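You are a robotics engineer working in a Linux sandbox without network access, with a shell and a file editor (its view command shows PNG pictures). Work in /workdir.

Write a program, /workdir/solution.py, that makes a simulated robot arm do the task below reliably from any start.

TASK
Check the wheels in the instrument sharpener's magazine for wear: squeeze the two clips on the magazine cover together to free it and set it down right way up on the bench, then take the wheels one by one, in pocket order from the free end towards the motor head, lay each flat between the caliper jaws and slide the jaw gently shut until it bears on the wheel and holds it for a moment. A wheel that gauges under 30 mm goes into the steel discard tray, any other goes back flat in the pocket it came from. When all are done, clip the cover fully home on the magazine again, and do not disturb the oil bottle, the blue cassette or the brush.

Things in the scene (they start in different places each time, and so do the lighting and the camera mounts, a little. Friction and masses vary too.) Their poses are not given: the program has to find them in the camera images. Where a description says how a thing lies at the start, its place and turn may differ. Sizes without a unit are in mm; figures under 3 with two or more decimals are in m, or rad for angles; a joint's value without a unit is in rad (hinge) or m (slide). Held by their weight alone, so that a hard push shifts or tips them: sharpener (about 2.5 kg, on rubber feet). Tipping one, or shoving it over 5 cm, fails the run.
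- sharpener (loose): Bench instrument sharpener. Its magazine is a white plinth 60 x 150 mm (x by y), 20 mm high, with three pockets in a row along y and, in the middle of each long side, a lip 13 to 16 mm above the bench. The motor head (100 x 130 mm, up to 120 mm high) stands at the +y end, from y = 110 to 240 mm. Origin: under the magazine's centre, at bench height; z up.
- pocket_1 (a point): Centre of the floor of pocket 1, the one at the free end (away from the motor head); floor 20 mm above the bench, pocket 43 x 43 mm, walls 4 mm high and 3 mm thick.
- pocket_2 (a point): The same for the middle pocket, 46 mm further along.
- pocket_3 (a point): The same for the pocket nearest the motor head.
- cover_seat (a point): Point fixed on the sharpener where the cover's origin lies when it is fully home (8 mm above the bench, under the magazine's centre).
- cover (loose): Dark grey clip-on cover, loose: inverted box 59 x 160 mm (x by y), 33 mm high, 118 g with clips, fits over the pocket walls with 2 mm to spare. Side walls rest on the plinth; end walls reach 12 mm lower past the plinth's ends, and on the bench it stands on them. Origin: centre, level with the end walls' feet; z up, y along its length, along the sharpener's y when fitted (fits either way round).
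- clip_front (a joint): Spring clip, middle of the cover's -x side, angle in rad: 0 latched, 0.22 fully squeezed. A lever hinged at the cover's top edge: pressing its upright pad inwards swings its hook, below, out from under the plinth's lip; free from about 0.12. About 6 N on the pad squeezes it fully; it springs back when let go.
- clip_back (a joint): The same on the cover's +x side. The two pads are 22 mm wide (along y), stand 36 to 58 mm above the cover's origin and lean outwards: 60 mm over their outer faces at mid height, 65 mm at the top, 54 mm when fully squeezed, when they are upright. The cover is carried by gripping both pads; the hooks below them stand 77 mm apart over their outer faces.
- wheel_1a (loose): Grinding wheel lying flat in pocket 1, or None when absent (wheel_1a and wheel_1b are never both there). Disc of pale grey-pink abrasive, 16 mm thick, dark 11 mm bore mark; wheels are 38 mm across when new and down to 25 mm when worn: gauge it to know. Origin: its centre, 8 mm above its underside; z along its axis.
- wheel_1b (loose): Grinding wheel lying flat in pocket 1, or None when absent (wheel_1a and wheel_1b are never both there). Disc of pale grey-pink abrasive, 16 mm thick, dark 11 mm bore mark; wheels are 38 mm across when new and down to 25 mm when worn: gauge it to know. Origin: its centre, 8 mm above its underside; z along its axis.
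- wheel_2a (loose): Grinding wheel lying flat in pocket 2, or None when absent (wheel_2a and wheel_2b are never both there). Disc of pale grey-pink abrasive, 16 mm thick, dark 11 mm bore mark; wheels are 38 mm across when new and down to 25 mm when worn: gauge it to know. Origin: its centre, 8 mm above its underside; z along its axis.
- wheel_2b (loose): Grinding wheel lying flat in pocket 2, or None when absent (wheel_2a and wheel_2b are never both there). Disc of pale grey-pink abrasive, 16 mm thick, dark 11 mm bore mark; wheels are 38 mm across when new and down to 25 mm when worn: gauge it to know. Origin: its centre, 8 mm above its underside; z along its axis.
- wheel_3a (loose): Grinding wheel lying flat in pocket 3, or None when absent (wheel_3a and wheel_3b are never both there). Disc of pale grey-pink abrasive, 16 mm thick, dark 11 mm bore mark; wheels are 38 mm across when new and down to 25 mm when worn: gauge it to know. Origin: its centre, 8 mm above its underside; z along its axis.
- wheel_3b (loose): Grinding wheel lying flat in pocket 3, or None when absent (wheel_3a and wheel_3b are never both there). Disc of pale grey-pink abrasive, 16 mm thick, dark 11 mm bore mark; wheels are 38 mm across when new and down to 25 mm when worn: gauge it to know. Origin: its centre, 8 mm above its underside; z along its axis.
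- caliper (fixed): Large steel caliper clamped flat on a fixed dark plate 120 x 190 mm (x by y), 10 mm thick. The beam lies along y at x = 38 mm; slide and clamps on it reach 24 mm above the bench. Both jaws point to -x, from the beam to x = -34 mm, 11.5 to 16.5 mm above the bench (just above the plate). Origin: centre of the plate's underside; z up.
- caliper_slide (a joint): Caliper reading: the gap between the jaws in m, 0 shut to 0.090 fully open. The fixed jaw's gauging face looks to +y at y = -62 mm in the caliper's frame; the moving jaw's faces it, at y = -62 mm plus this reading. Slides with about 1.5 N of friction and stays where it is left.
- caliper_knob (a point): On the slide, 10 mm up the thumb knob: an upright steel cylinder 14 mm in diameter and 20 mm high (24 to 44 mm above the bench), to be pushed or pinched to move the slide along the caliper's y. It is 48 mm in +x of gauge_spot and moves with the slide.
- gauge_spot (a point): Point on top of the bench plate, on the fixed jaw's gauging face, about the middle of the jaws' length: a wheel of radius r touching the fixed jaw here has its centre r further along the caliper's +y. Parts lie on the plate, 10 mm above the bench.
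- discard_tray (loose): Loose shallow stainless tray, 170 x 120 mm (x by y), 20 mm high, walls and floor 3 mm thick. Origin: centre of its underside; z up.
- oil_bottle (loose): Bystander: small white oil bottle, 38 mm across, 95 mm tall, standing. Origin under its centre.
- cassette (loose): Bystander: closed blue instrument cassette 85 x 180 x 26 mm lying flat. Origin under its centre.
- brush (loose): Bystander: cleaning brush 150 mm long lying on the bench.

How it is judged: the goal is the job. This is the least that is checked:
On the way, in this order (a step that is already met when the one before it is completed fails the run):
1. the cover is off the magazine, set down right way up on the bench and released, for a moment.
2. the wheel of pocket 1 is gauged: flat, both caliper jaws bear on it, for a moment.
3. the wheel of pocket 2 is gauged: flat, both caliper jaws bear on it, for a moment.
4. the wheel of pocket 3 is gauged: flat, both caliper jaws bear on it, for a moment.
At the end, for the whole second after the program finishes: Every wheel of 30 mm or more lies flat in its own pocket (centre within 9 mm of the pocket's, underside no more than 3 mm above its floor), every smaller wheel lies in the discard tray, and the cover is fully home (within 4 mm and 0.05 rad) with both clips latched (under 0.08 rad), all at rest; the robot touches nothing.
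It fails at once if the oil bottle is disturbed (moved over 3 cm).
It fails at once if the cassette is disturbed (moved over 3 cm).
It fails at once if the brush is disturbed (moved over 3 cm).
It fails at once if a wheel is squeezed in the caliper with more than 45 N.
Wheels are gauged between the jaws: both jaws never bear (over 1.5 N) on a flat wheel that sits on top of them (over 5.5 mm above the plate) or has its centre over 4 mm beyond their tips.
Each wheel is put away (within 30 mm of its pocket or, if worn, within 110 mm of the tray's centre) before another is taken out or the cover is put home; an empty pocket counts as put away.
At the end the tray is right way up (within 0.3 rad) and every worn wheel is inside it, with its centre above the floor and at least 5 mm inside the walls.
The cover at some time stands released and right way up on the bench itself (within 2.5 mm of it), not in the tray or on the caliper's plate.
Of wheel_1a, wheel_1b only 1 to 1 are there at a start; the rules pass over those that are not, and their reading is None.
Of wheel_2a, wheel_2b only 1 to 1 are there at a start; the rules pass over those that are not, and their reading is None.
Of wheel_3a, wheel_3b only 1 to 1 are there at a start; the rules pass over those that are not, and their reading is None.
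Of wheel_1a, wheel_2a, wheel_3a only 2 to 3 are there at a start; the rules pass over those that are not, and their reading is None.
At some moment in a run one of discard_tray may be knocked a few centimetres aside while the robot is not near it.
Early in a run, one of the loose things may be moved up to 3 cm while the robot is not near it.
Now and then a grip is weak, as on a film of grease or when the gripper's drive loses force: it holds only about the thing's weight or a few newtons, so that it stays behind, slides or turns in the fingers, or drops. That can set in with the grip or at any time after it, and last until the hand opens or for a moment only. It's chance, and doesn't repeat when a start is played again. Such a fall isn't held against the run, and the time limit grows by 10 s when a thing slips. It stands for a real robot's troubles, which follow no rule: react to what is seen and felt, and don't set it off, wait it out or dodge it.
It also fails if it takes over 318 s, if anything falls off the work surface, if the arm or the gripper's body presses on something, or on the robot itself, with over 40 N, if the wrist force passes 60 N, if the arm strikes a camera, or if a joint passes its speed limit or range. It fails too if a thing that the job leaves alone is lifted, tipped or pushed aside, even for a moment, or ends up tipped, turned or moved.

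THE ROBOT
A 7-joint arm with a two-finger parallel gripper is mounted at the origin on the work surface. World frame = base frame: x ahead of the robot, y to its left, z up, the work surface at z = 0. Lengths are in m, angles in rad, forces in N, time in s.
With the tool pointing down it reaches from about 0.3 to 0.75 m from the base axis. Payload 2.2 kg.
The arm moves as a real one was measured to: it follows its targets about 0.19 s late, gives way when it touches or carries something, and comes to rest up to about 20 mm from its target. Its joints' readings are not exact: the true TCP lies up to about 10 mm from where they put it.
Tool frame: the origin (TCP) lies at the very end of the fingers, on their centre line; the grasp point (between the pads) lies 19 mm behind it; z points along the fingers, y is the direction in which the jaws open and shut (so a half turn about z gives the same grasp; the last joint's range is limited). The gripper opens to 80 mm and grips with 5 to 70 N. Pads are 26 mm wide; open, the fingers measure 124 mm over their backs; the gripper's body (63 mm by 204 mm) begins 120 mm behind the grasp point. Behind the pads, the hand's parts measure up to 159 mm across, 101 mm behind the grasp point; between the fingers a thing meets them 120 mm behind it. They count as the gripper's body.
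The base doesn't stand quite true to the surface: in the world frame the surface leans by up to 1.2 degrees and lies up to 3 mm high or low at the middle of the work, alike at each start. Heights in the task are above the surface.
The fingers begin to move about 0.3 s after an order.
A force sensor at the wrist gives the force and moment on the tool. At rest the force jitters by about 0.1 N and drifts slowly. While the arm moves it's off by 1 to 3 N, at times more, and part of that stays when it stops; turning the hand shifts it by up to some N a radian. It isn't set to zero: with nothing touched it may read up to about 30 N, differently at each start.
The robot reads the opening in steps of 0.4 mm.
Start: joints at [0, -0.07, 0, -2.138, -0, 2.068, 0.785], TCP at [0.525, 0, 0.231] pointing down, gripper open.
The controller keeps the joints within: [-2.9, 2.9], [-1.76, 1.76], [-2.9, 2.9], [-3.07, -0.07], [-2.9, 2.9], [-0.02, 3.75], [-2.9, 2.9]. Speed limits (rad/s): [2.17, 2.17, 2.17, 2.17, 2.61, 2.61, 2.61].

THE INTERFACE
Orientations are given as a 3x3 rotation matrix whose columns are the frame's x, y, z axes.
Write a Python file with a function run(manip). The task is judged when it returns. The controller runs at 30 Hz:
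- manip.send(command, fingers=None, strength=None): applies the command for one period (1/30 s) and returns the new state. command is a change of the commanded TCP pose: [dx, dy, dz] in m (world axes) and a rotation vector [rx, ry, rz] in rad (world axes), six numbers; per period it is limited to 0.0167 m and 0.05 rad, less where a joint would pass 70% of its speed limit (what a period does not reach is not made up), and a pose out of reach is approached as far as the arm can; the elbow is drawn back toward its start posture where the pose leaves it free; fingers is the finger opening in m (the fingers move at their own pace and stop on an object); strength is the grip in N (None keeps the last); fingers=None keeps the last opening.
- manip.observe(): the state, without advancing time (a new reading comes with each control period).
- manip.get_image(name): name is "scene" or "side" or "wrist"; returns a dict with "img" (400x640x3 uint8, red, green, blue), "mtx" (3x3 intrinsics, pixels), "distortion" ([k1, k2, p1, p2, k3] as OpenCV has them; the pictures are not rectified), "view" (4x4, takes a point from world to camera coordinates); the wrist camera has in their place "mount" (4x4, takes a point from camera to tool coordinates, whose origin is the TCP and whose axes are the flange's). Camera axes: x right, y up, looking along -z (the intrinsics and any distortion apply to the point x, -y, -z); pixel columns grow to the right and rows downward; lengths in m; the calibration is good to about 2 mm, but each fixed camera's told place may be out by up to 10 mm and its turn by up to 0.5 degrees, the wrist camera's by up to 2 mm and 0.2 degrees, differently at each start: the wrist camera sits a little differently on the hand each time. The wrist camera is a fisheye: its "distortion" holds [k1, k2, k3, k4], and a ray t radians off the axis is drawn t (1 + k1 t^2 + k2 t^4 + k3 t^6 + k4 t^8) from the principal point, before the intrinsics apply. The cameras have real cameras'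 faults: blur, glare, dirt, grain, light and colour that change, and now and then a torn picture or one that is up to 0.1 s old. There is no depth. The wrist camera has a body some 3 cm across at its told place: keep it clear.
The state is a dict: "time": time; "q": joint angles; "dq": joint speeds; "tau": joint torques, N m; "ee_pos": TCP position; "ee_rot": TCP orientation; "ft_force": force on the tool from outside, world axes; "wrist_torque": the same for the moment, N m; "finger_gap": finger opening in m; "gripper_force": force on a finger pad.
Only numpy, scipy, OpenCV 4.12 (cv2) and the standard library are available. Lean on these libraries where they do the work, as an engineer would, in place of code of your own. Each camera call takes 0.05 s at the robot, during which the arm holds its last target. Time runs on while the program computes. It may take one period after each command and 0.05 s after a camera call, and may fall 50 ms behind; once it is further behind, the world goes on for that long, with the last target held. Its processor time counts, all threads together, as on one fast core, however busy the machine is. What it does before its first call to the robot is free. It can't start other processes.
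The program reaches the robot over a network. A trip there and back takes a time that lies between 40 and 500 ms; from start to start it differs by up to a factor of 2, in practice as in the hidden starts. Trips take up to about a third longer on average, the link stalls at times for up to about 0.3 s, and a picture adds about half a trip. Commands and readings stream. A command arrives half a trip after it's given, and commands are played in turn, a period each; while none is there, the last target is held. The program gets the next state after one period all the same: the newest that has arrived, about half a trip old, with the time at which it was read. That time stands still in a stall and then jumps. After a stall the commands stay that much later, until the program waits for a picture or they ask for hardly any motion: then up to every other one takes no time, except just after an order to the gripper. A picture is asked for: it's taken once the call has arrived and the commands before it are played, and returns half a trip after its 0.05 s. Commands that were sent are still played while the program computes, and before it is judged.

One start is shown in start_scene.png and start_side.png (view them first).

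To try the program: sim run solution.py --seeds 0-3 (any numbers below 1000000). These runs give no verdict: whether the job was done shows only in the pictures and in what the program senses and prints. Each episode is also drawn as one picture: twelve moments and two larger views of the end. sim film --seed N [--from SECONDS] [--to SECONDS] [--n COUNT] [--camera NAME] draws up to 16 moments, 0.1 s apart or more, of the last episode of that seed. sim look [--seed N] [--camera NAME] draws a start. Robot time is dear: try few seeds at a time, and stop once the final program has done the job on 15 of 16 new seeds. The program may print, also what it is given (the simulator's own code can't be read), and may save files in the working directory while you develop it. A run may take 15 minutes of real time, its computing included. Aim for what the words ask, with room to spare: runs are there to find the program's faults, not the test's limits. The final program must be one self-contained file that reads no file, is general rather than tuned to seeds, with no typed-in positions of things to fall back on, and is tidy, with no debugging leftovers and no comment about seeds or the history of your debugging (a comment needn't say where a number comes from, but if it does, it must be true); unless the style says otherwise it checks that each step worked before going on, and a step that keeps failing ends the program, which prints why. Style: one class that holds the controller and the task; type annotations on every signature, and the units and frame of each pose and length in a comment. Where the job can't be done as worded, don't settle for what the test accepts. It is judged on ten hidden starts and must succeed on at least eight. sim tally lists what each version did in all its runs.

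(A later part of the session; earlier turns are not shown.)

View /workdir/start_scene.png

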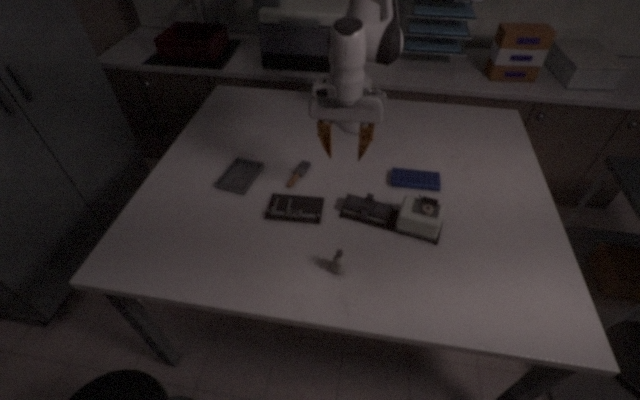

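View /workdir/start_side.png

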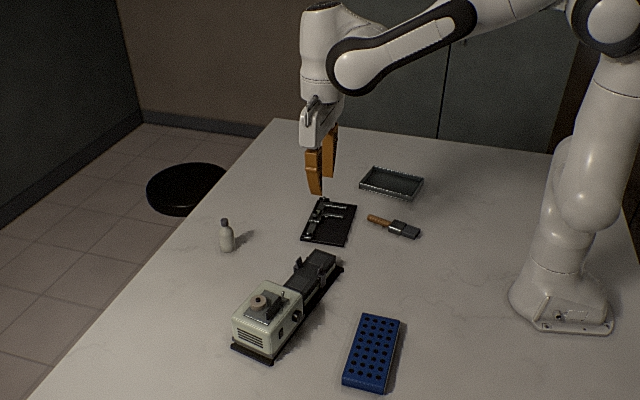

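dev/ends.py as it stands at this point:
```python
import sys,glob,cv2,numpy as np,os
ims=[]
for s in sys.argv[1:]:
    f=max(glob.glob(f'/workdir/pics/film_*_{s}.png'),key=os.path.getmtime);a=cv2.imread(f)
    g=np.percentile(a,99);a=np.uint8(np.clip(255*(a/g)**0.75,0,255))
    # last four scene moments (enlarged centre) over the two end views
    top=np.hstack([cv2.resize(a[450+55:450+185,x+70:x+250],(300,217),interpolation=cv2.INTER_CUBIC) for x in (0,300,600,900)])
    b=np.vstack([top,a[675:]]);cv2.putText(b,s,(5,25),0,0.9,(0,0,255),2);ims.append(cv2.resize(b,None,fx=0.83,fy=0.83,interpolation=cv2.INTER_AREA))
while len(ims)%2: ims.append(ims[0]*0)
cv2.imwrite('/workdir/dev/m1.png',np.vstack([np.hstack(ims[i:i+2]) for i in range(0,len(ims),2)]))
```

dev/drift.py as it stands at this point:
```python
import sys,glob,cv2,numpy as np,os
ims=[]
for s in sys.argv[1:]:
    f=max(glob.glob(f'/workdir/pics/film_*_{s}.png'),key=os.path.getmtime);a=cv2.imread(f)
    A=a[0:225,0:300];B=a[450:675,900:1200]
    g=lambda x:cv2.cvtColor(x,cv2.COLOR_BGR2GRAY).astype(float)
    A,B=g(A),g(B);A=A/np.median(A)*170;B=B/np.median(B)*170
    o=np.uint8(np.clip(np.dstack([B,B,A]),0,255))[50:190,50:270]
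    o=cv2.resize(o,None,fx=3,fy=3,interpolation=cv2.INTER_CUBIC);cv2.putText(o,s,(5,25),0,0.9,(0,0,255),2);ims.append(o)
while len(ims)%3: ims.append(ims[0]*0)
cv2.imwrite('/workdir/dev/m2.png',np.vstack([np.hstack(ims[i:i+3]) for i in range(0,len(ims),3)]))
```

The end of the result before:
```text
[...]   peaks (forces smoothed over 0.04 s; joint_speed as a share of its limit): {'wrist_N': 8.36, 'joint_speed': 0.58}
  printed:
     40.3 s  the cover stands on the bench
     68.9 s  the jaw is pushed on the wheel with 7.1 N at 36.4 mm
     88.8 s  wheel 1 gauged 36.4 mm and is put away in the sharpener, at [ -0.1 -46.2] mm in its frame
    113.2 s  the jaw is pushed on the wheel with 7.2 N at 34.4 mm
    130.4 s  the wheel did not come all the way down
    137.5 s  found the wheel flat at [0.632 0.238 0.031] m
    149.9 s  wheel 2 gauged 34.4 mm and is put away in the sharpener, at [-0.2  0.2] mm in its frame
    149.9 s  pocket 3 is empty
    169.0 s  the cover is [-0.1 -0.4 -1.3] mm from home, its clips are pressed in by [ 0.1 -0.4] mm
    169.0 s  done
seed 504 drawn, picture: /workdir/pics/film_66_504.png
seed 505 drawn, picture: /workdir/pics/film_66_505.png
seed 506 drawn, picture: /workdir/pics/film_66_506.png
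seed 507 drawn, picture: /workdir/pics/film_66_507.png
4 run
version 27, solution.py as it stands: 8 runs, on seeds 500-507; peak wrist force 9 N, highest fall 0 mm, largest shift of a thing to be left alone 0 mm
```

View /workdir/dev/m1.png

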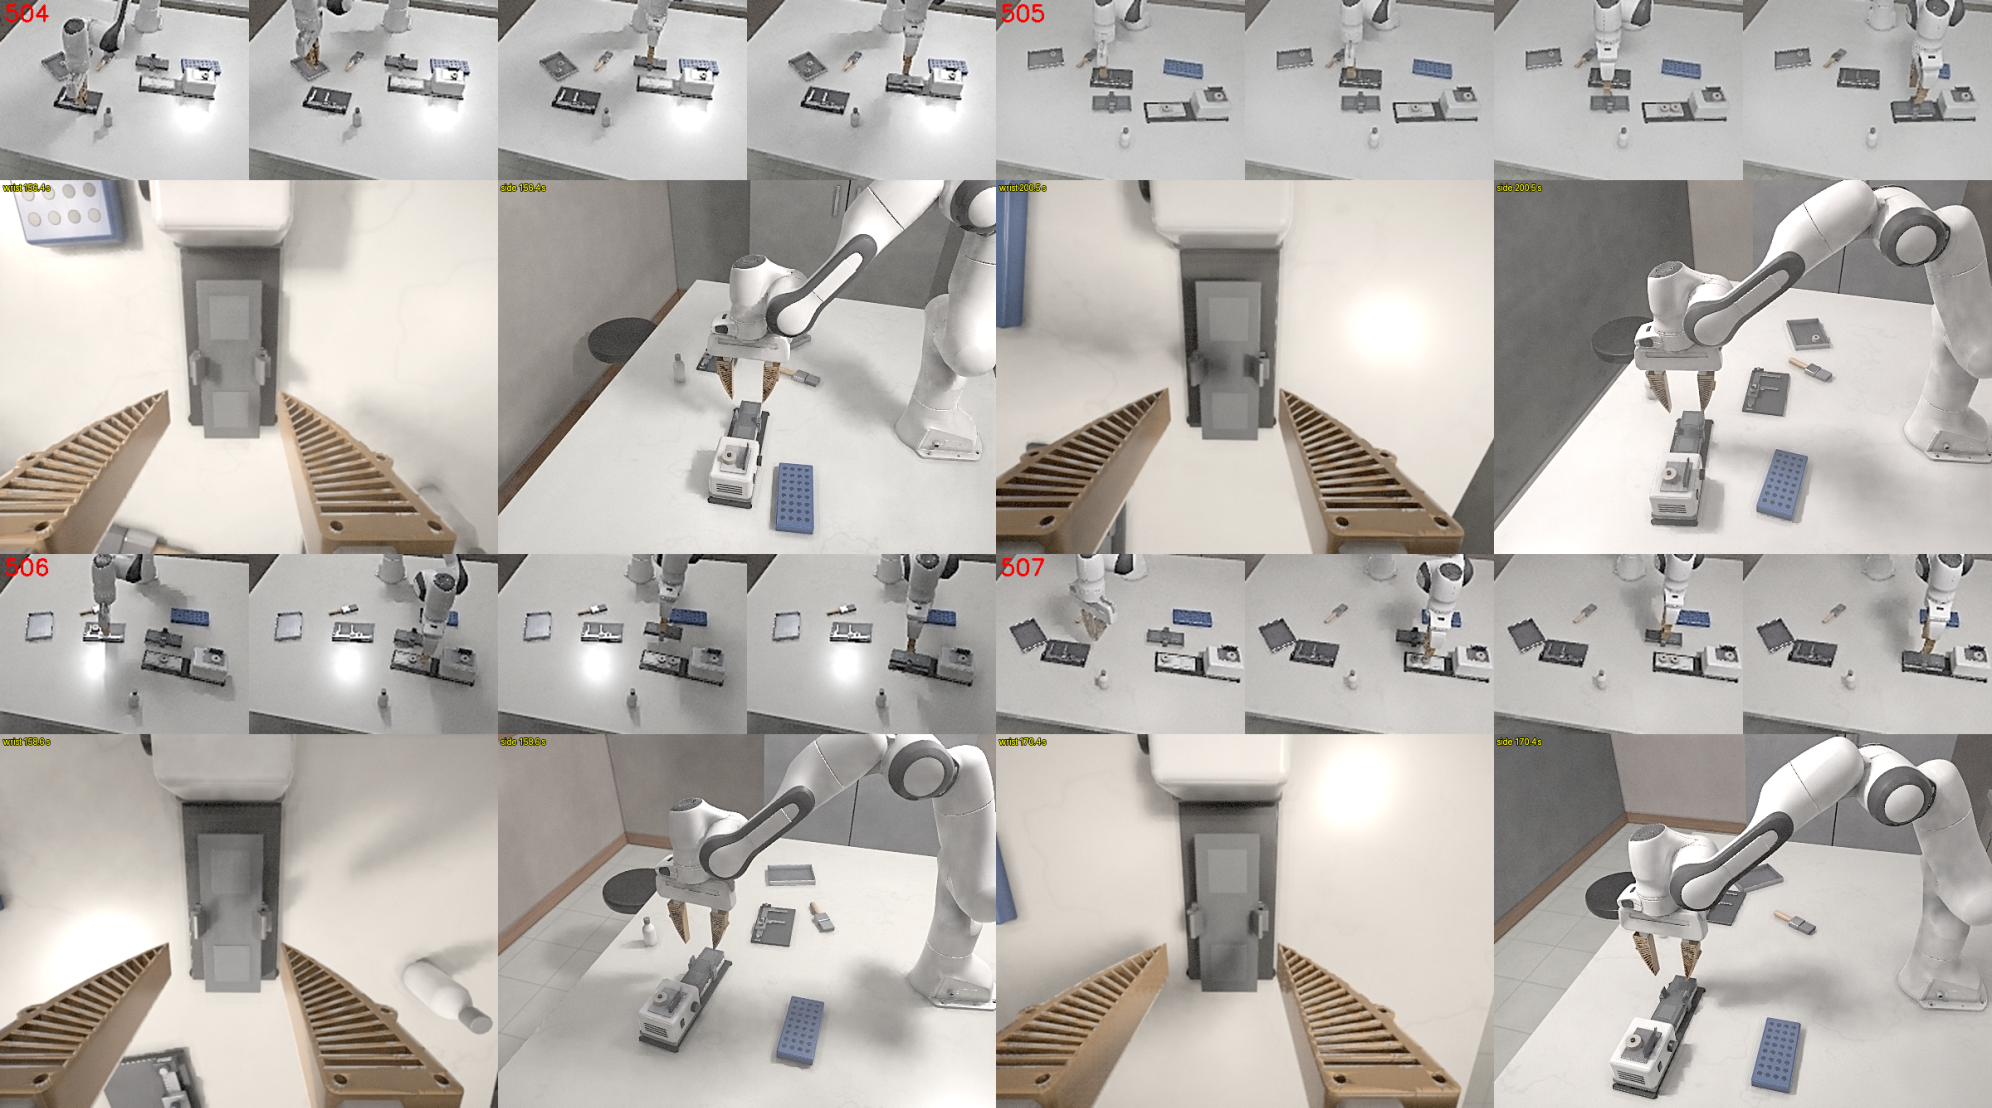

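```bash
cd /workdir; sim run solution.py --seeds 508-511 | grep -v ' at \[.*turned' | tee dev/val508.txt; python3 dev/ends.py 508 509 510 511; sim tally | tail -1
```

View /workdir/dev/m1.png

```text
seed 508: ran (169.53 s, 3.67 s of it while the program computed)
  peaks (forces smoothed over 0.04 s; joint_speed as a share of its limit): {'wrist_N': 8.48, 'joint_speed': 0.57}
  printed:
     39.3 s  the cover stands on the bench
     68.3 s  the jaw is pushed on the wheel with 7.8 N at 26.3 mm
     85.8 s  wheel 1 gauged 26.3 mm and is put away in the tray, at [-47.7 -13. ] mm in its frame
    112.2 s  the jaw is pushed on the wheel with 7.4 N at 34.6 mm
    129.0 s  the wheel did not come all the way down
    136.1 s  found the wheel flat at [0.647 0.059 0.029] m
    148.0 s  wheel 2 gauged 34.6 mm and is put away in the sharpener, at [0.1 0.5] mm in its frame
    148.0 s  pocket 3 is empty
    168.1 s  the cover is [-0.5  1.  -0.2] mm from home, its clips are pressed in by [ 0.5 -0.3] mm
    168.1 s  done
seed 509: ran (197.57 s, 4.06 s of it while the program computed)
  peaks (forces smoothed over 0.04 s; joint_speed as a share of its limit): {'wrist_N': 8.43, 'joint_speed': 0.55}
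  printed:
     40.8 s  the cover stands on the bench
     66.4 s  the jaw is pushed on the wheel with 7.7 N at 36.3 mm
     86.2 s  wheel 1 gauged 36.3 mm and is put away in the sharpener, at [  0.7 -46.2] mm in its frame
    111.4 s  the jaw is pushed on the wheel with 8.0 N at 27.1 mm
    128.8 s  wheel 2 gauged 27.1 mm and is put away in the tray, at [-53.6 -23.4] mm in its frame
    157.4 s  the jaw is pushed on the wheel with 7.7 N at 25.1 mm
    175.5 s  wheel 3 gauged 25.1 mm and is put away in the tray, at [4.3 9.1] mm in its frame
    196.2 s  the cover is [ 0.4 -0.1 -0.3] mm from home, its clips are pressed in by [ 0.3 -0.2] mm
    196.2 s  done
seed 510: ran (210.83 s, 3.89 s of it while the program computed)
  peaks (forces smoothed over 0.04 s; joint_speed as a share of its limit): {'wrist_N': 8.34, 'joint_speed': 0.52}
  printed:
     42.9 s  the cover stands on the bench
     71.2 s  the jaw is pushed on the wheel with 8.0 N at 26.3 mm
     90.4 s  wheel 1 gauged 26.3 mm and is put away in the tray, at [-3.3 16.4] mm in its frame
    119.3 s  the jaw is pushed on the wheel with 8.3 N at 27.3 mm
    138.4 s  wheel 2 gauged 27.3 mm and is put away in the tray, at [-46.2 -18.7] mm in its frame
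    166.6 s  the jaw is pushed on the wheel with 7.9 N at 25.3 mm
    185.5 s  wheel 3 gauged 25.3 mm and is put away in the tray, at [ 44.3 -15. ] mm in its frame
    209.4 s  the cover is [ 0.6 -0.4  0.1] mm from home, its clips are pressed in by [ 0.3 -0. ] mm
    209.4 s  done
seed 511: ran (197.16 s, 4.07 s of it while the program computed)
  peaks (forces smoothed over 0.04 s; joint_speed as a share of its limit): {'wrist_N': 8.73, 'joint_speed': 0.56}
  printed:
     39.6 s  the cover stands on the bench
     65.8 s  the jaw is pushed on the wheel with 7.6 N at 36.4 mm
     85.1 s  wheel 1 gauged 36.4 mm and is put away in the sharpener, at [  0.6 -46.1] mm in its frame
    110.4 s  the jaw is pushed on the wheel with 7.1 N at 27.4 mm
    127.8 s  wheel 2 gauged 27.4 mm and is put away in the tray, at [-45.3 -14.9] mm in its frame
    156.1 s  the jaw is pushed on the wheel with 7.4 N at 25.4 mm
    174.1 s  wheel 3 gauged 25.4 mm and is put away in the tray, at [ 1.6 10.4] mm in its frame
    195.8 s  the cover is [ 0.7 -0.4 -0. ] mm from home, its clips are pressed in by [ 0.  -0.1] mm
    195.8 s  done
seed 508 drawn, picture: /workdir/pics/film_70_508.png
seed 509 drawn, picture: /workdir/pics/film_70_509.png
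seed 510 drawn, picture: /workdir/pics/film_70_510.png
seed 511 drawn, picture: /workdir/pics/film_70_511.png
4 run
version 27, solution.py as it stands: 12 runs, on seeds 500-511; peak wrist force 9 N, highest fall 0 mm, largest shift of a thing to be left alone 0 mm
```

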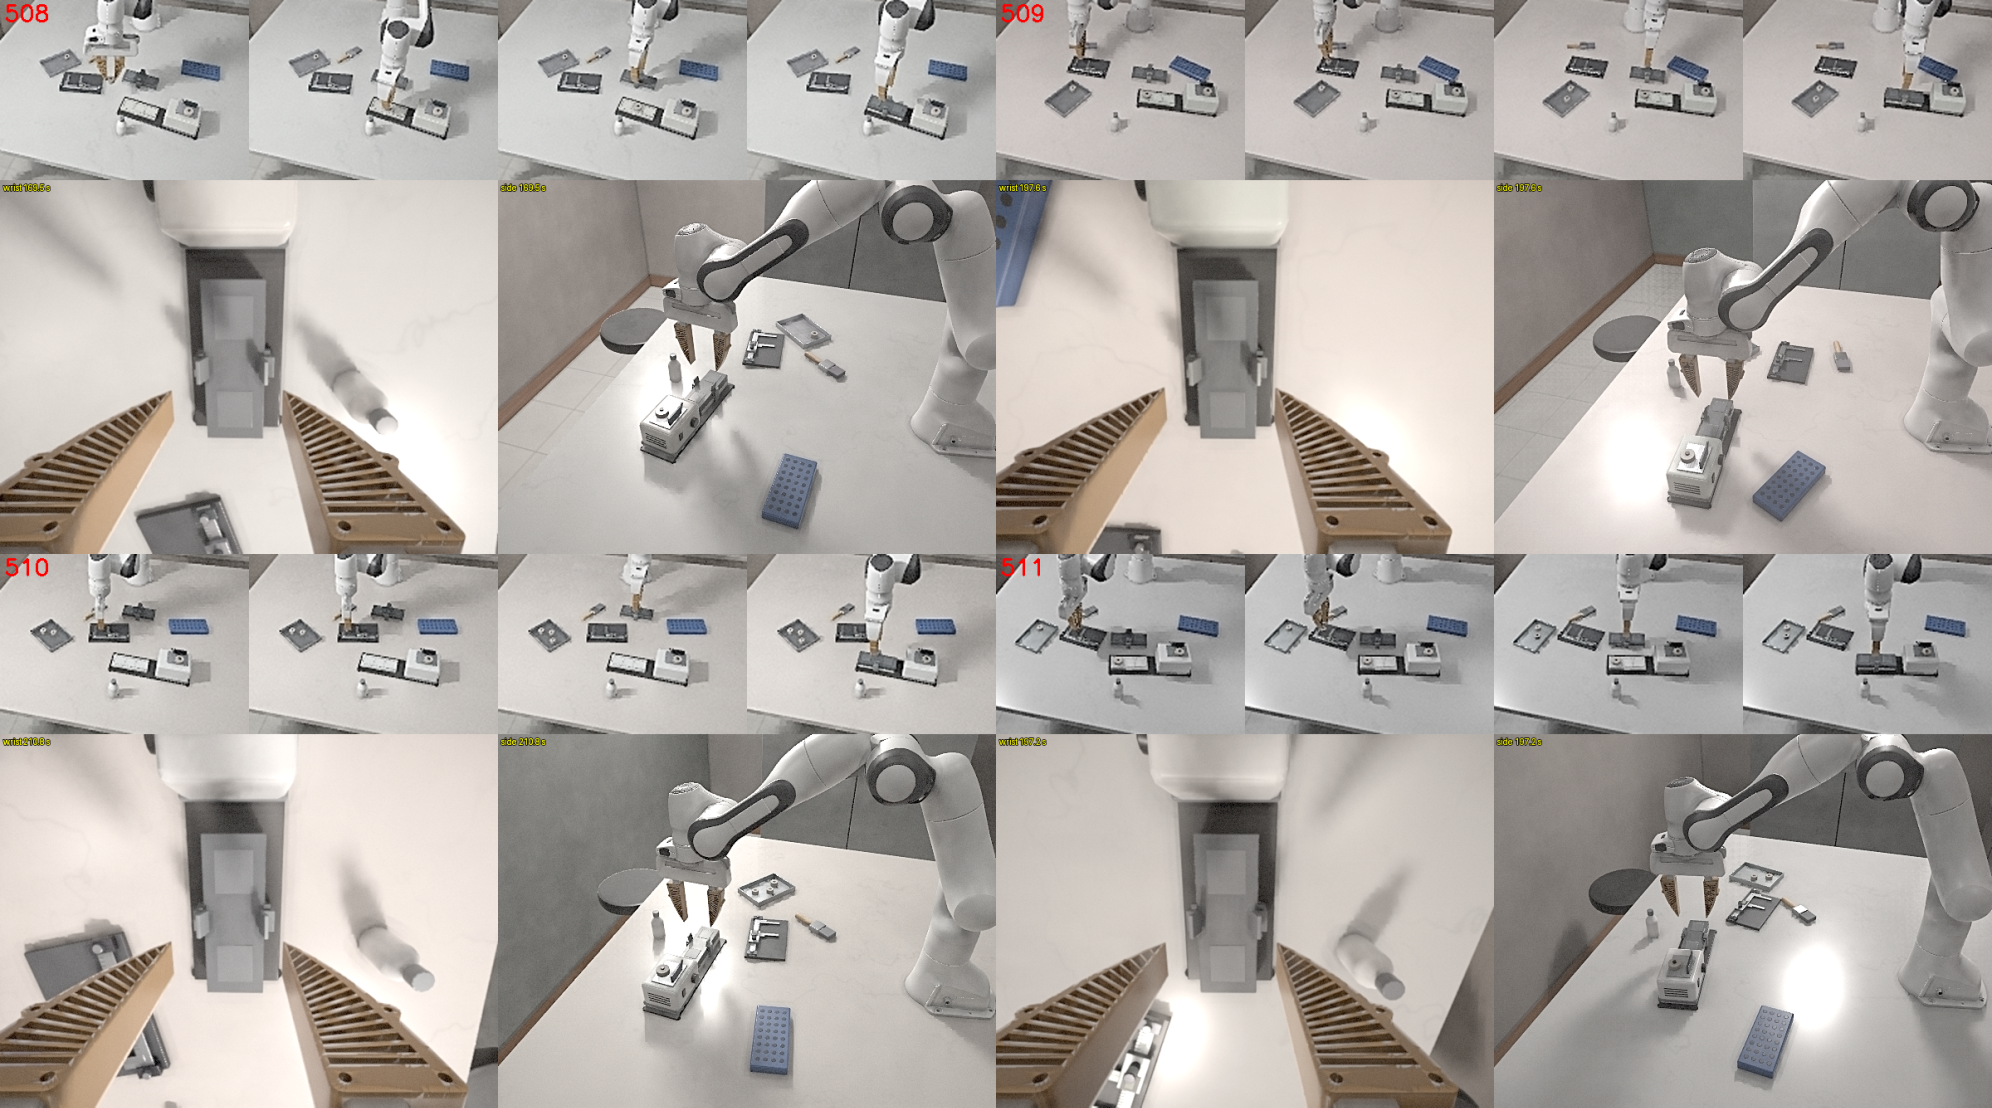

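```bash
cd /workdir; sim run solution.py --seeds 512-515 | grep -v ' at \[.*turned' | tee dev/val512.txt; python3 dev/ends.py 512 513 514 515; sim tally | tail -12; (cd dev; python3 drift.py $(seq 500 515); python3 -c "
import cv2;a=cv2.imread('m2.png');cv2.imwrite('m2.png',cv2.resize(a,None,fx=.7,fy=.7,interpolation=cv2.INTER_AREA))")
```

View /workdir/dev/m1.png

View /workdir/dev/m2.png

```text
seed 512: ran (176.81 s, 3.88 s of it while the program computed)
  peaks (forces smoothed over 0.04 s; joint_speed as a share of its limit): {'wrist_N': 7.76, 'joint_speed': 0.54}
  printed:
     42.3 s  the cover stands on the bench
     71.8 s  the jaw is pushed on the wheel with 7.2 N at 36.5 mm
     86.5 s  the wheel slipped out of the fingers
     94.9 s  found the wheel flat at [ 0.672 -0.083  0.017] m
    111.4 s  wheel 1 gauged 36.5 mm and is put away in the sharpener, at [  0.7 -46. ] mm in its frame
    135.8 s  the jaw is pushed on the wheel with 7.5 N at 34.4 mm
    156.8 s  wheel 2 gauged 34.4 mm and is put away in the sharpener, at [ 0.2 -0.6] mm in its frame
    156.8 s  pocket 3 is empty
    175.4 s  the cover is [ 0.7 -0.3 -0.6] mm from home, its clips are pressed in by [0.1 0.1] mm
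    175.4 s  done
seed 513: ran (195.15 s, 4.43 s of it while the program computed)
  peaks (forces smoothed over 0.04 s; joint_speed as a share of its limit): {'wrist_N': 8.33, 'joint_speed': 0.56}
  printed:
     40.5 s  the cover stands on the bench
     66.8 s  the jaw is pushed on the wheel with 8.1 N at 36.3 mm
     85.5 s  wheel 1 gauged 36.3 mm and is put away in the sharpener, at [  0.2 -46.3] mm in its frame
    110.0 s  the jaw is pushed on the wheel with 7.8 N at 34.3 mm
    128.7 s  wheel 2 gauged 34.3 mm and is put away in the sharpener, at [ 0.1 -0.1] mm in its frame
    153.4 s  the jaw is pushed on the wheel with 7.9 N at 25.1 mm
    171.3 s  wheel 3 gauged 25.1 mm and is put away in the tray, at [-2.7 11.2] mm in its frame
    193.8 s  the cover is [ 0.3 -1.2 -0.3] mm from home, its clips are pressed in by [ 0. -0.] mm
    193.8 s  done
seed 514: ran (191.72 s, 4.0 s of it while the program computed)
  peaks (forces smoothed over 0.04 s; joint_speed as a share of its limit): {'wrist_N': 8.64, 'joint_speed': 0.52}
  printed:
     33.6 s  the cover stands on the bench
     60.9 s  the jaw is pushed on the wheel with 7.9 N at 36.4 mm
     80.5 s  wheel 1 gauged 36.4 mm and is put away in the sharpener, at [ -0.  -46.1] mm in its frame
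    105.0 s  the jaw is pushed on the wheel with 8.0 N at 34.4 mm
    125.1 s  wheel 2 gauged 34.4 mm and is put away in the sharpener, at [-0.1 -0.4] mm in its frame
    150.2 s  the jaw is pushed on the wheel with 8.0 N at 25.3 mm
    168.3 s  wheel 3 gauged 25.3 mm and is put away in the tray, at [-9.7 13.6] mm in its frame
    190.3 s  the cover is [ 0.3 -1.3 -0.8] mm from home, its clips are pressed in by [ 0.3 -0.5] mm
    190.3 s  done
seed 515: ran (158.42 s, 3.67 s of it while the program computed)
  peaks (forces smoothed over 0.04 s; joint_speed as a share of its limit): {'wrist_N': 8.46, 'joint_speed': 0.56}
  printed:
     41.0 s  the cover stands on the bench
     70.3 s  the jaw is pushed on the wheel with 7.4 N at 26.3 mm
     88.7 s  wheel 1 gauged 26.3 mm and is put away in the tray, at [-43.1 -19.3] mm in its frame
    115.8 s  the jaw is pushed on the wheel with 7.2 N at 34.5 mm
    134.8 s  wheel 2 gauged 34.5 mm and is put away in the sharpener, at [-0.6 -2. ] mm in its frame
    134.8 s  pocket 3 is empty
    157.0 s  the cover is [ 0.8 -1.8 -0.8] mm from home, its clips are pressed in by [ 0.3 -0.6] mm
    157.0 s  done
seed 512 drawn, picture: /workdir/pics/film_74_512.png
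seed 513 drawn, picture: /workdir/pics/film_74_513.png
seed 514 drawn, picture: /workdir/pics/film_74_514.png
seed 515 drawn, picture: /workdir/pics/film_74_515.png
4 run
version 16, dev/try.py: 1 runs, on seeds 0; peak wrist force 9 N, highest fall 0 mm, largest shift of a thing to be left alone 0 mm
version 17, solution.py: 4 runs, on seeds 100-103; peak wrist force 8 N, highest fall 0 mm, largest shift of a thing to be left alone 0 mm
version 18, solution.py: 8 runs, on seeds 200-207; peak wrist force 10 N, highest fall 0 mm, largest shift of a thing to be left alone 20 mm
version 19, dev/try.py: 1 runs, on seeds 207; peak wrist force 6 N, highest fall 0 mm, largest shift of a thing to be left alone 0 mm
version 20, dev/try.py: 1 runs, on seeds 207; peak wrist force 4 N, highest fall 0 mm, largest shift of a thing to be left alone 0 mm
version 21, dev/try.py: 1 runs, on seeds 207; peak wrist force 3 N, highest fall 0 mm, largest shift of a thing to be left alone 0 mm
version 22, solution.py: 12 runs, on seeds 300-311; peak wrist force 10 N, highest fall 31 mm, largest shift of a thing to be left alone 0 mm
version 23, dev/try.py: 1 runs, on seeds 308; peak wrist force 10 N, highest fall 0 mm, largest shift of a thing to be left alone 0 mm
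version 24, dev/try.py: 1 runs, on seeds 309; peak wrist force 6 N, highest fall 0 mm, largest shift of a thing to be left alone 0 mm
version 25, solution.py: 4 runs, on seeds 400-403; peak wrist force 9 N, highest fall 4 mm, largest shift of a thing to be left alone 0 mm
version 26, dev/try.py: 1 runs, on seeds 403; peak wrist force 4 N, highest fall 0 mm, largest shift of a thing to be left alone 0 mm
version 27, solution.py as it stands: 16 runs, on seeds 500-515; peak wrist force 9 N, highest fall 60 mm, largest shift of a thing to be left alone 0 mm
```

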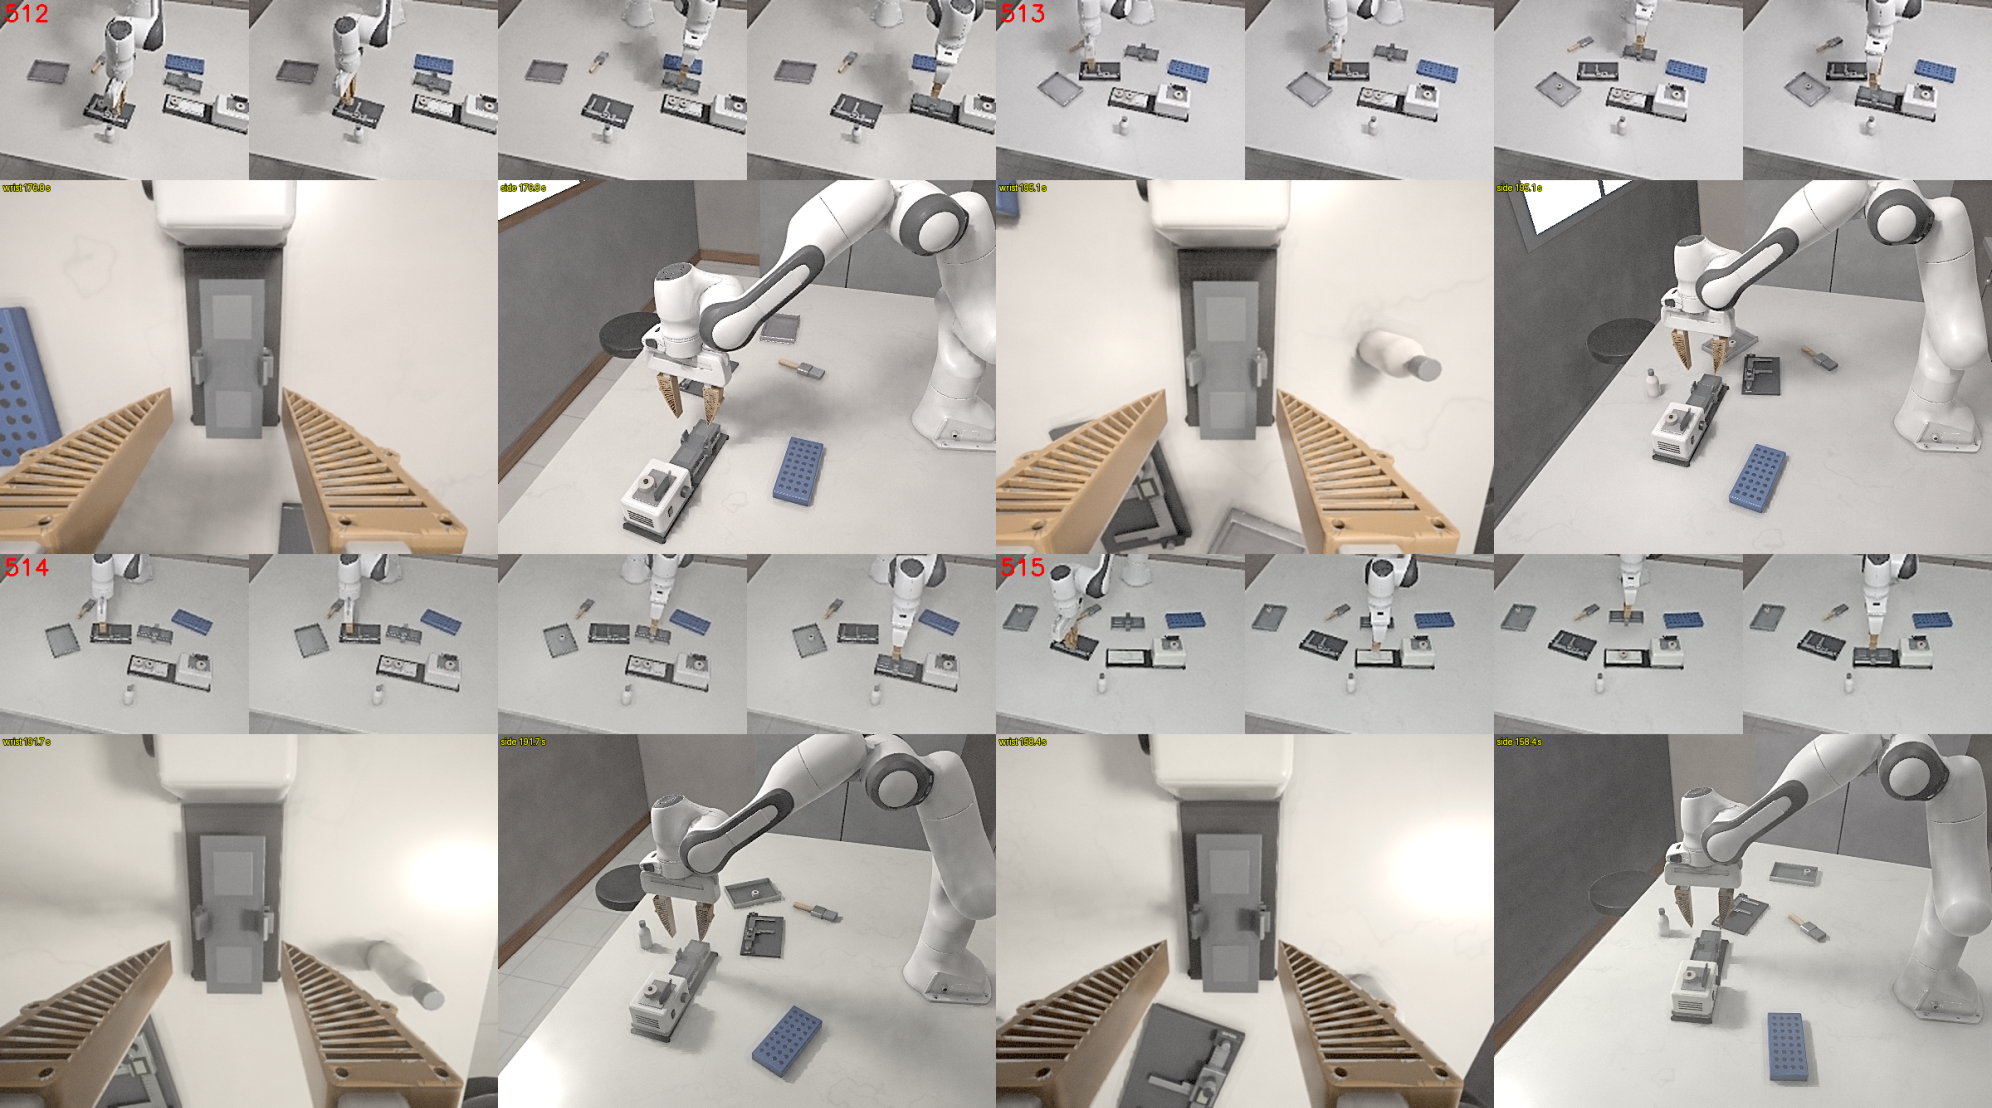

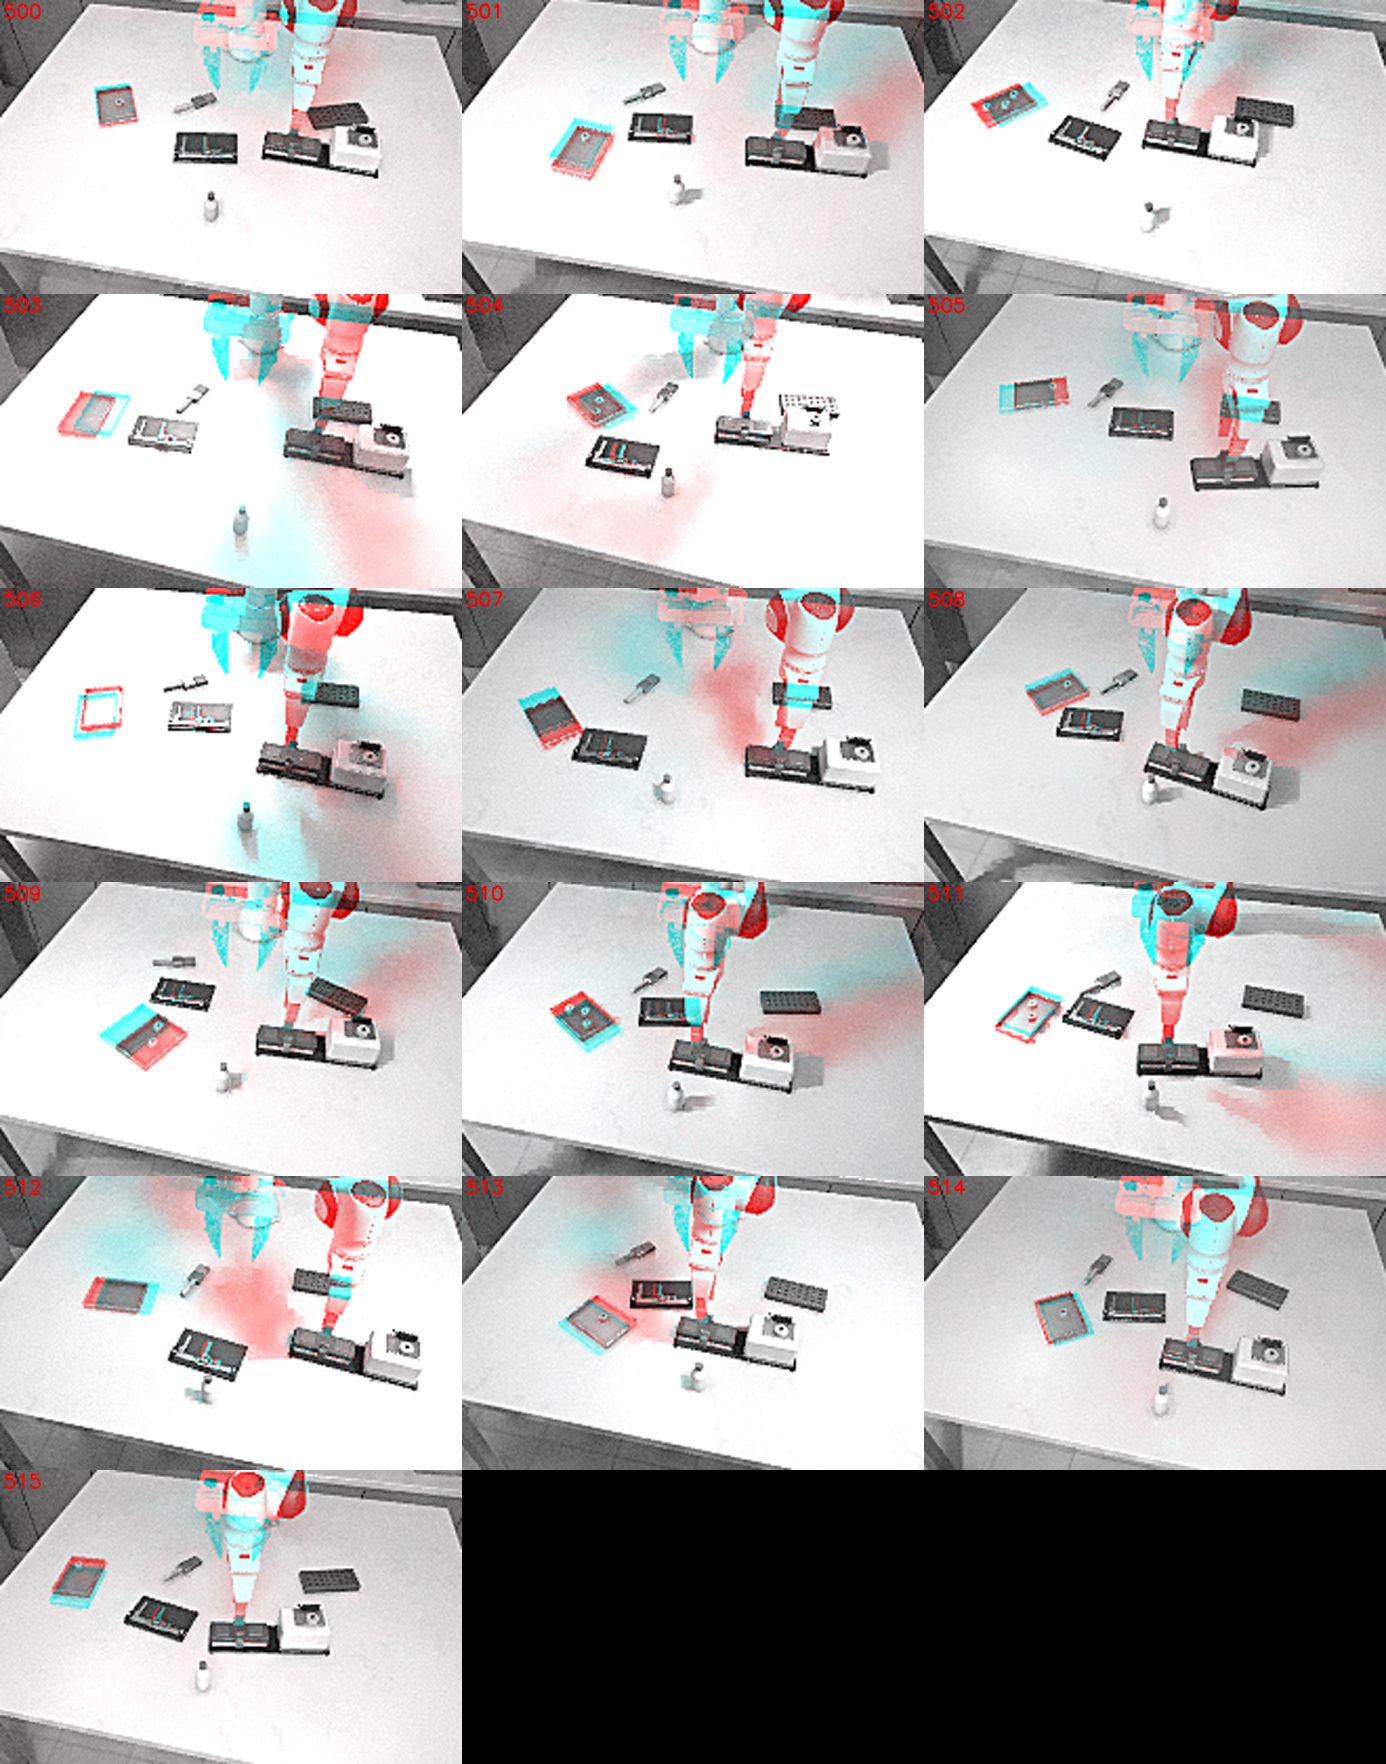

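```bash
cd /workdir; for a in "504 42" "506 40.6" "507 40.2" "508 39.2" "512 42.2" "515 40.9"; do set -- $a; sim film --seed $1 --from $2 --to $(python3 -c "print($2+3)") --n 2 --camera wrist >/dev/null; cp $(ls -t pics/part_*_$1.png | head -1) dev/q_$1.png; done; sim film --seed 512 --from 79.5 --to 85 --n 12 --camera wrist >/dev/null; cp $(ls -t pics/part_*_512.png | head -1) dev/a.png; python3 -c "
import cv2,numpy as np,glob
t=[]
for f in sorted(glob.glob('dev/q_*.png')):
  x=cv2.resize(cv2.imread(f)[20:340,600+200:600+360],(200,400));cv2.putText(x,f[-7:-4],(3,22),0,.8,(0,0,255),2);t.append(x)
cv2.imwrite('dev/m2.png',np.vstack([np.hstack(t),cv2.imread('dev/a.png')]))"; rm dev/q_*.png
md5sum solution.py; python3 -m pyflakes solution.py; grep -n -i "seed\|debug\|todo\|open(\|print(" solution.py; grep -c "^class " solution.py; python3 - <<'E'
import ast
t=ast.parse(open('/workdir/solution.py').read())
print([f.name for f in ast.walk(t) if isinstance(f,ast.FunctionDef) and (f.returns is None or any(a.annotation is None and a.arg!='self' for a in f.args.args))])
E
cat dev/val5*.txt | grep -o "ran ([0-9.]*" | sort -k2 | sed -n '1p;$p'; cat dev/val5*.txt | grep -o "with [0-9.]* N" | sort | sed -n '1p;$p'; cat dev/val5*.txt | grep -c gauged
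```

View /workdir/dev/m2.png

```text
cce7183791b9db8178f5f882c679de1c  solution.py
671:        print(f"{self.state['time']:5.1f} s  {text}")
1
[]
ran (156.44
ran (210.83
with 7.0 N
with 8.3 N
42
```

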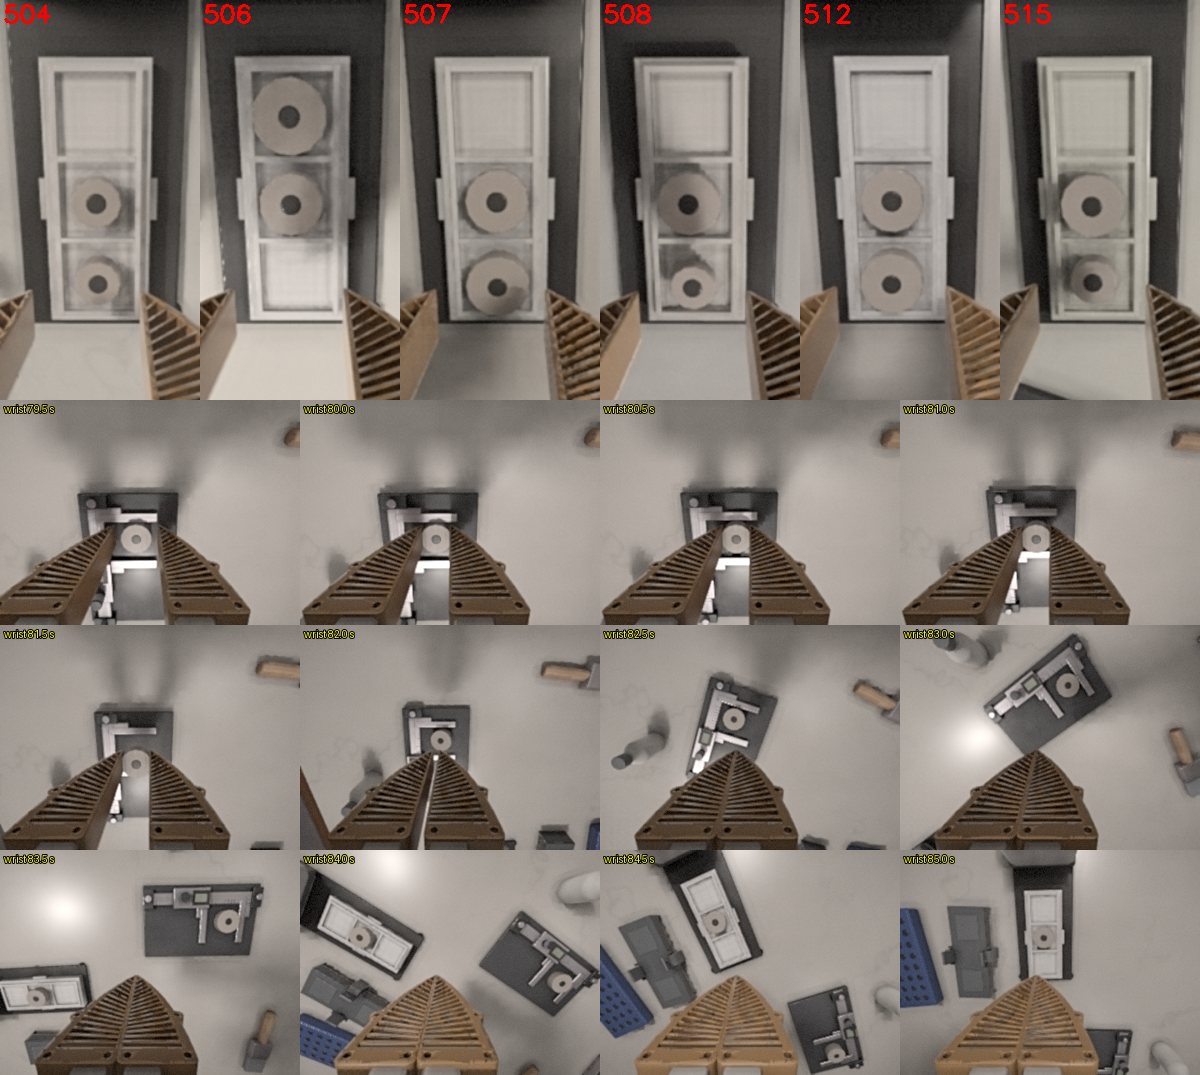

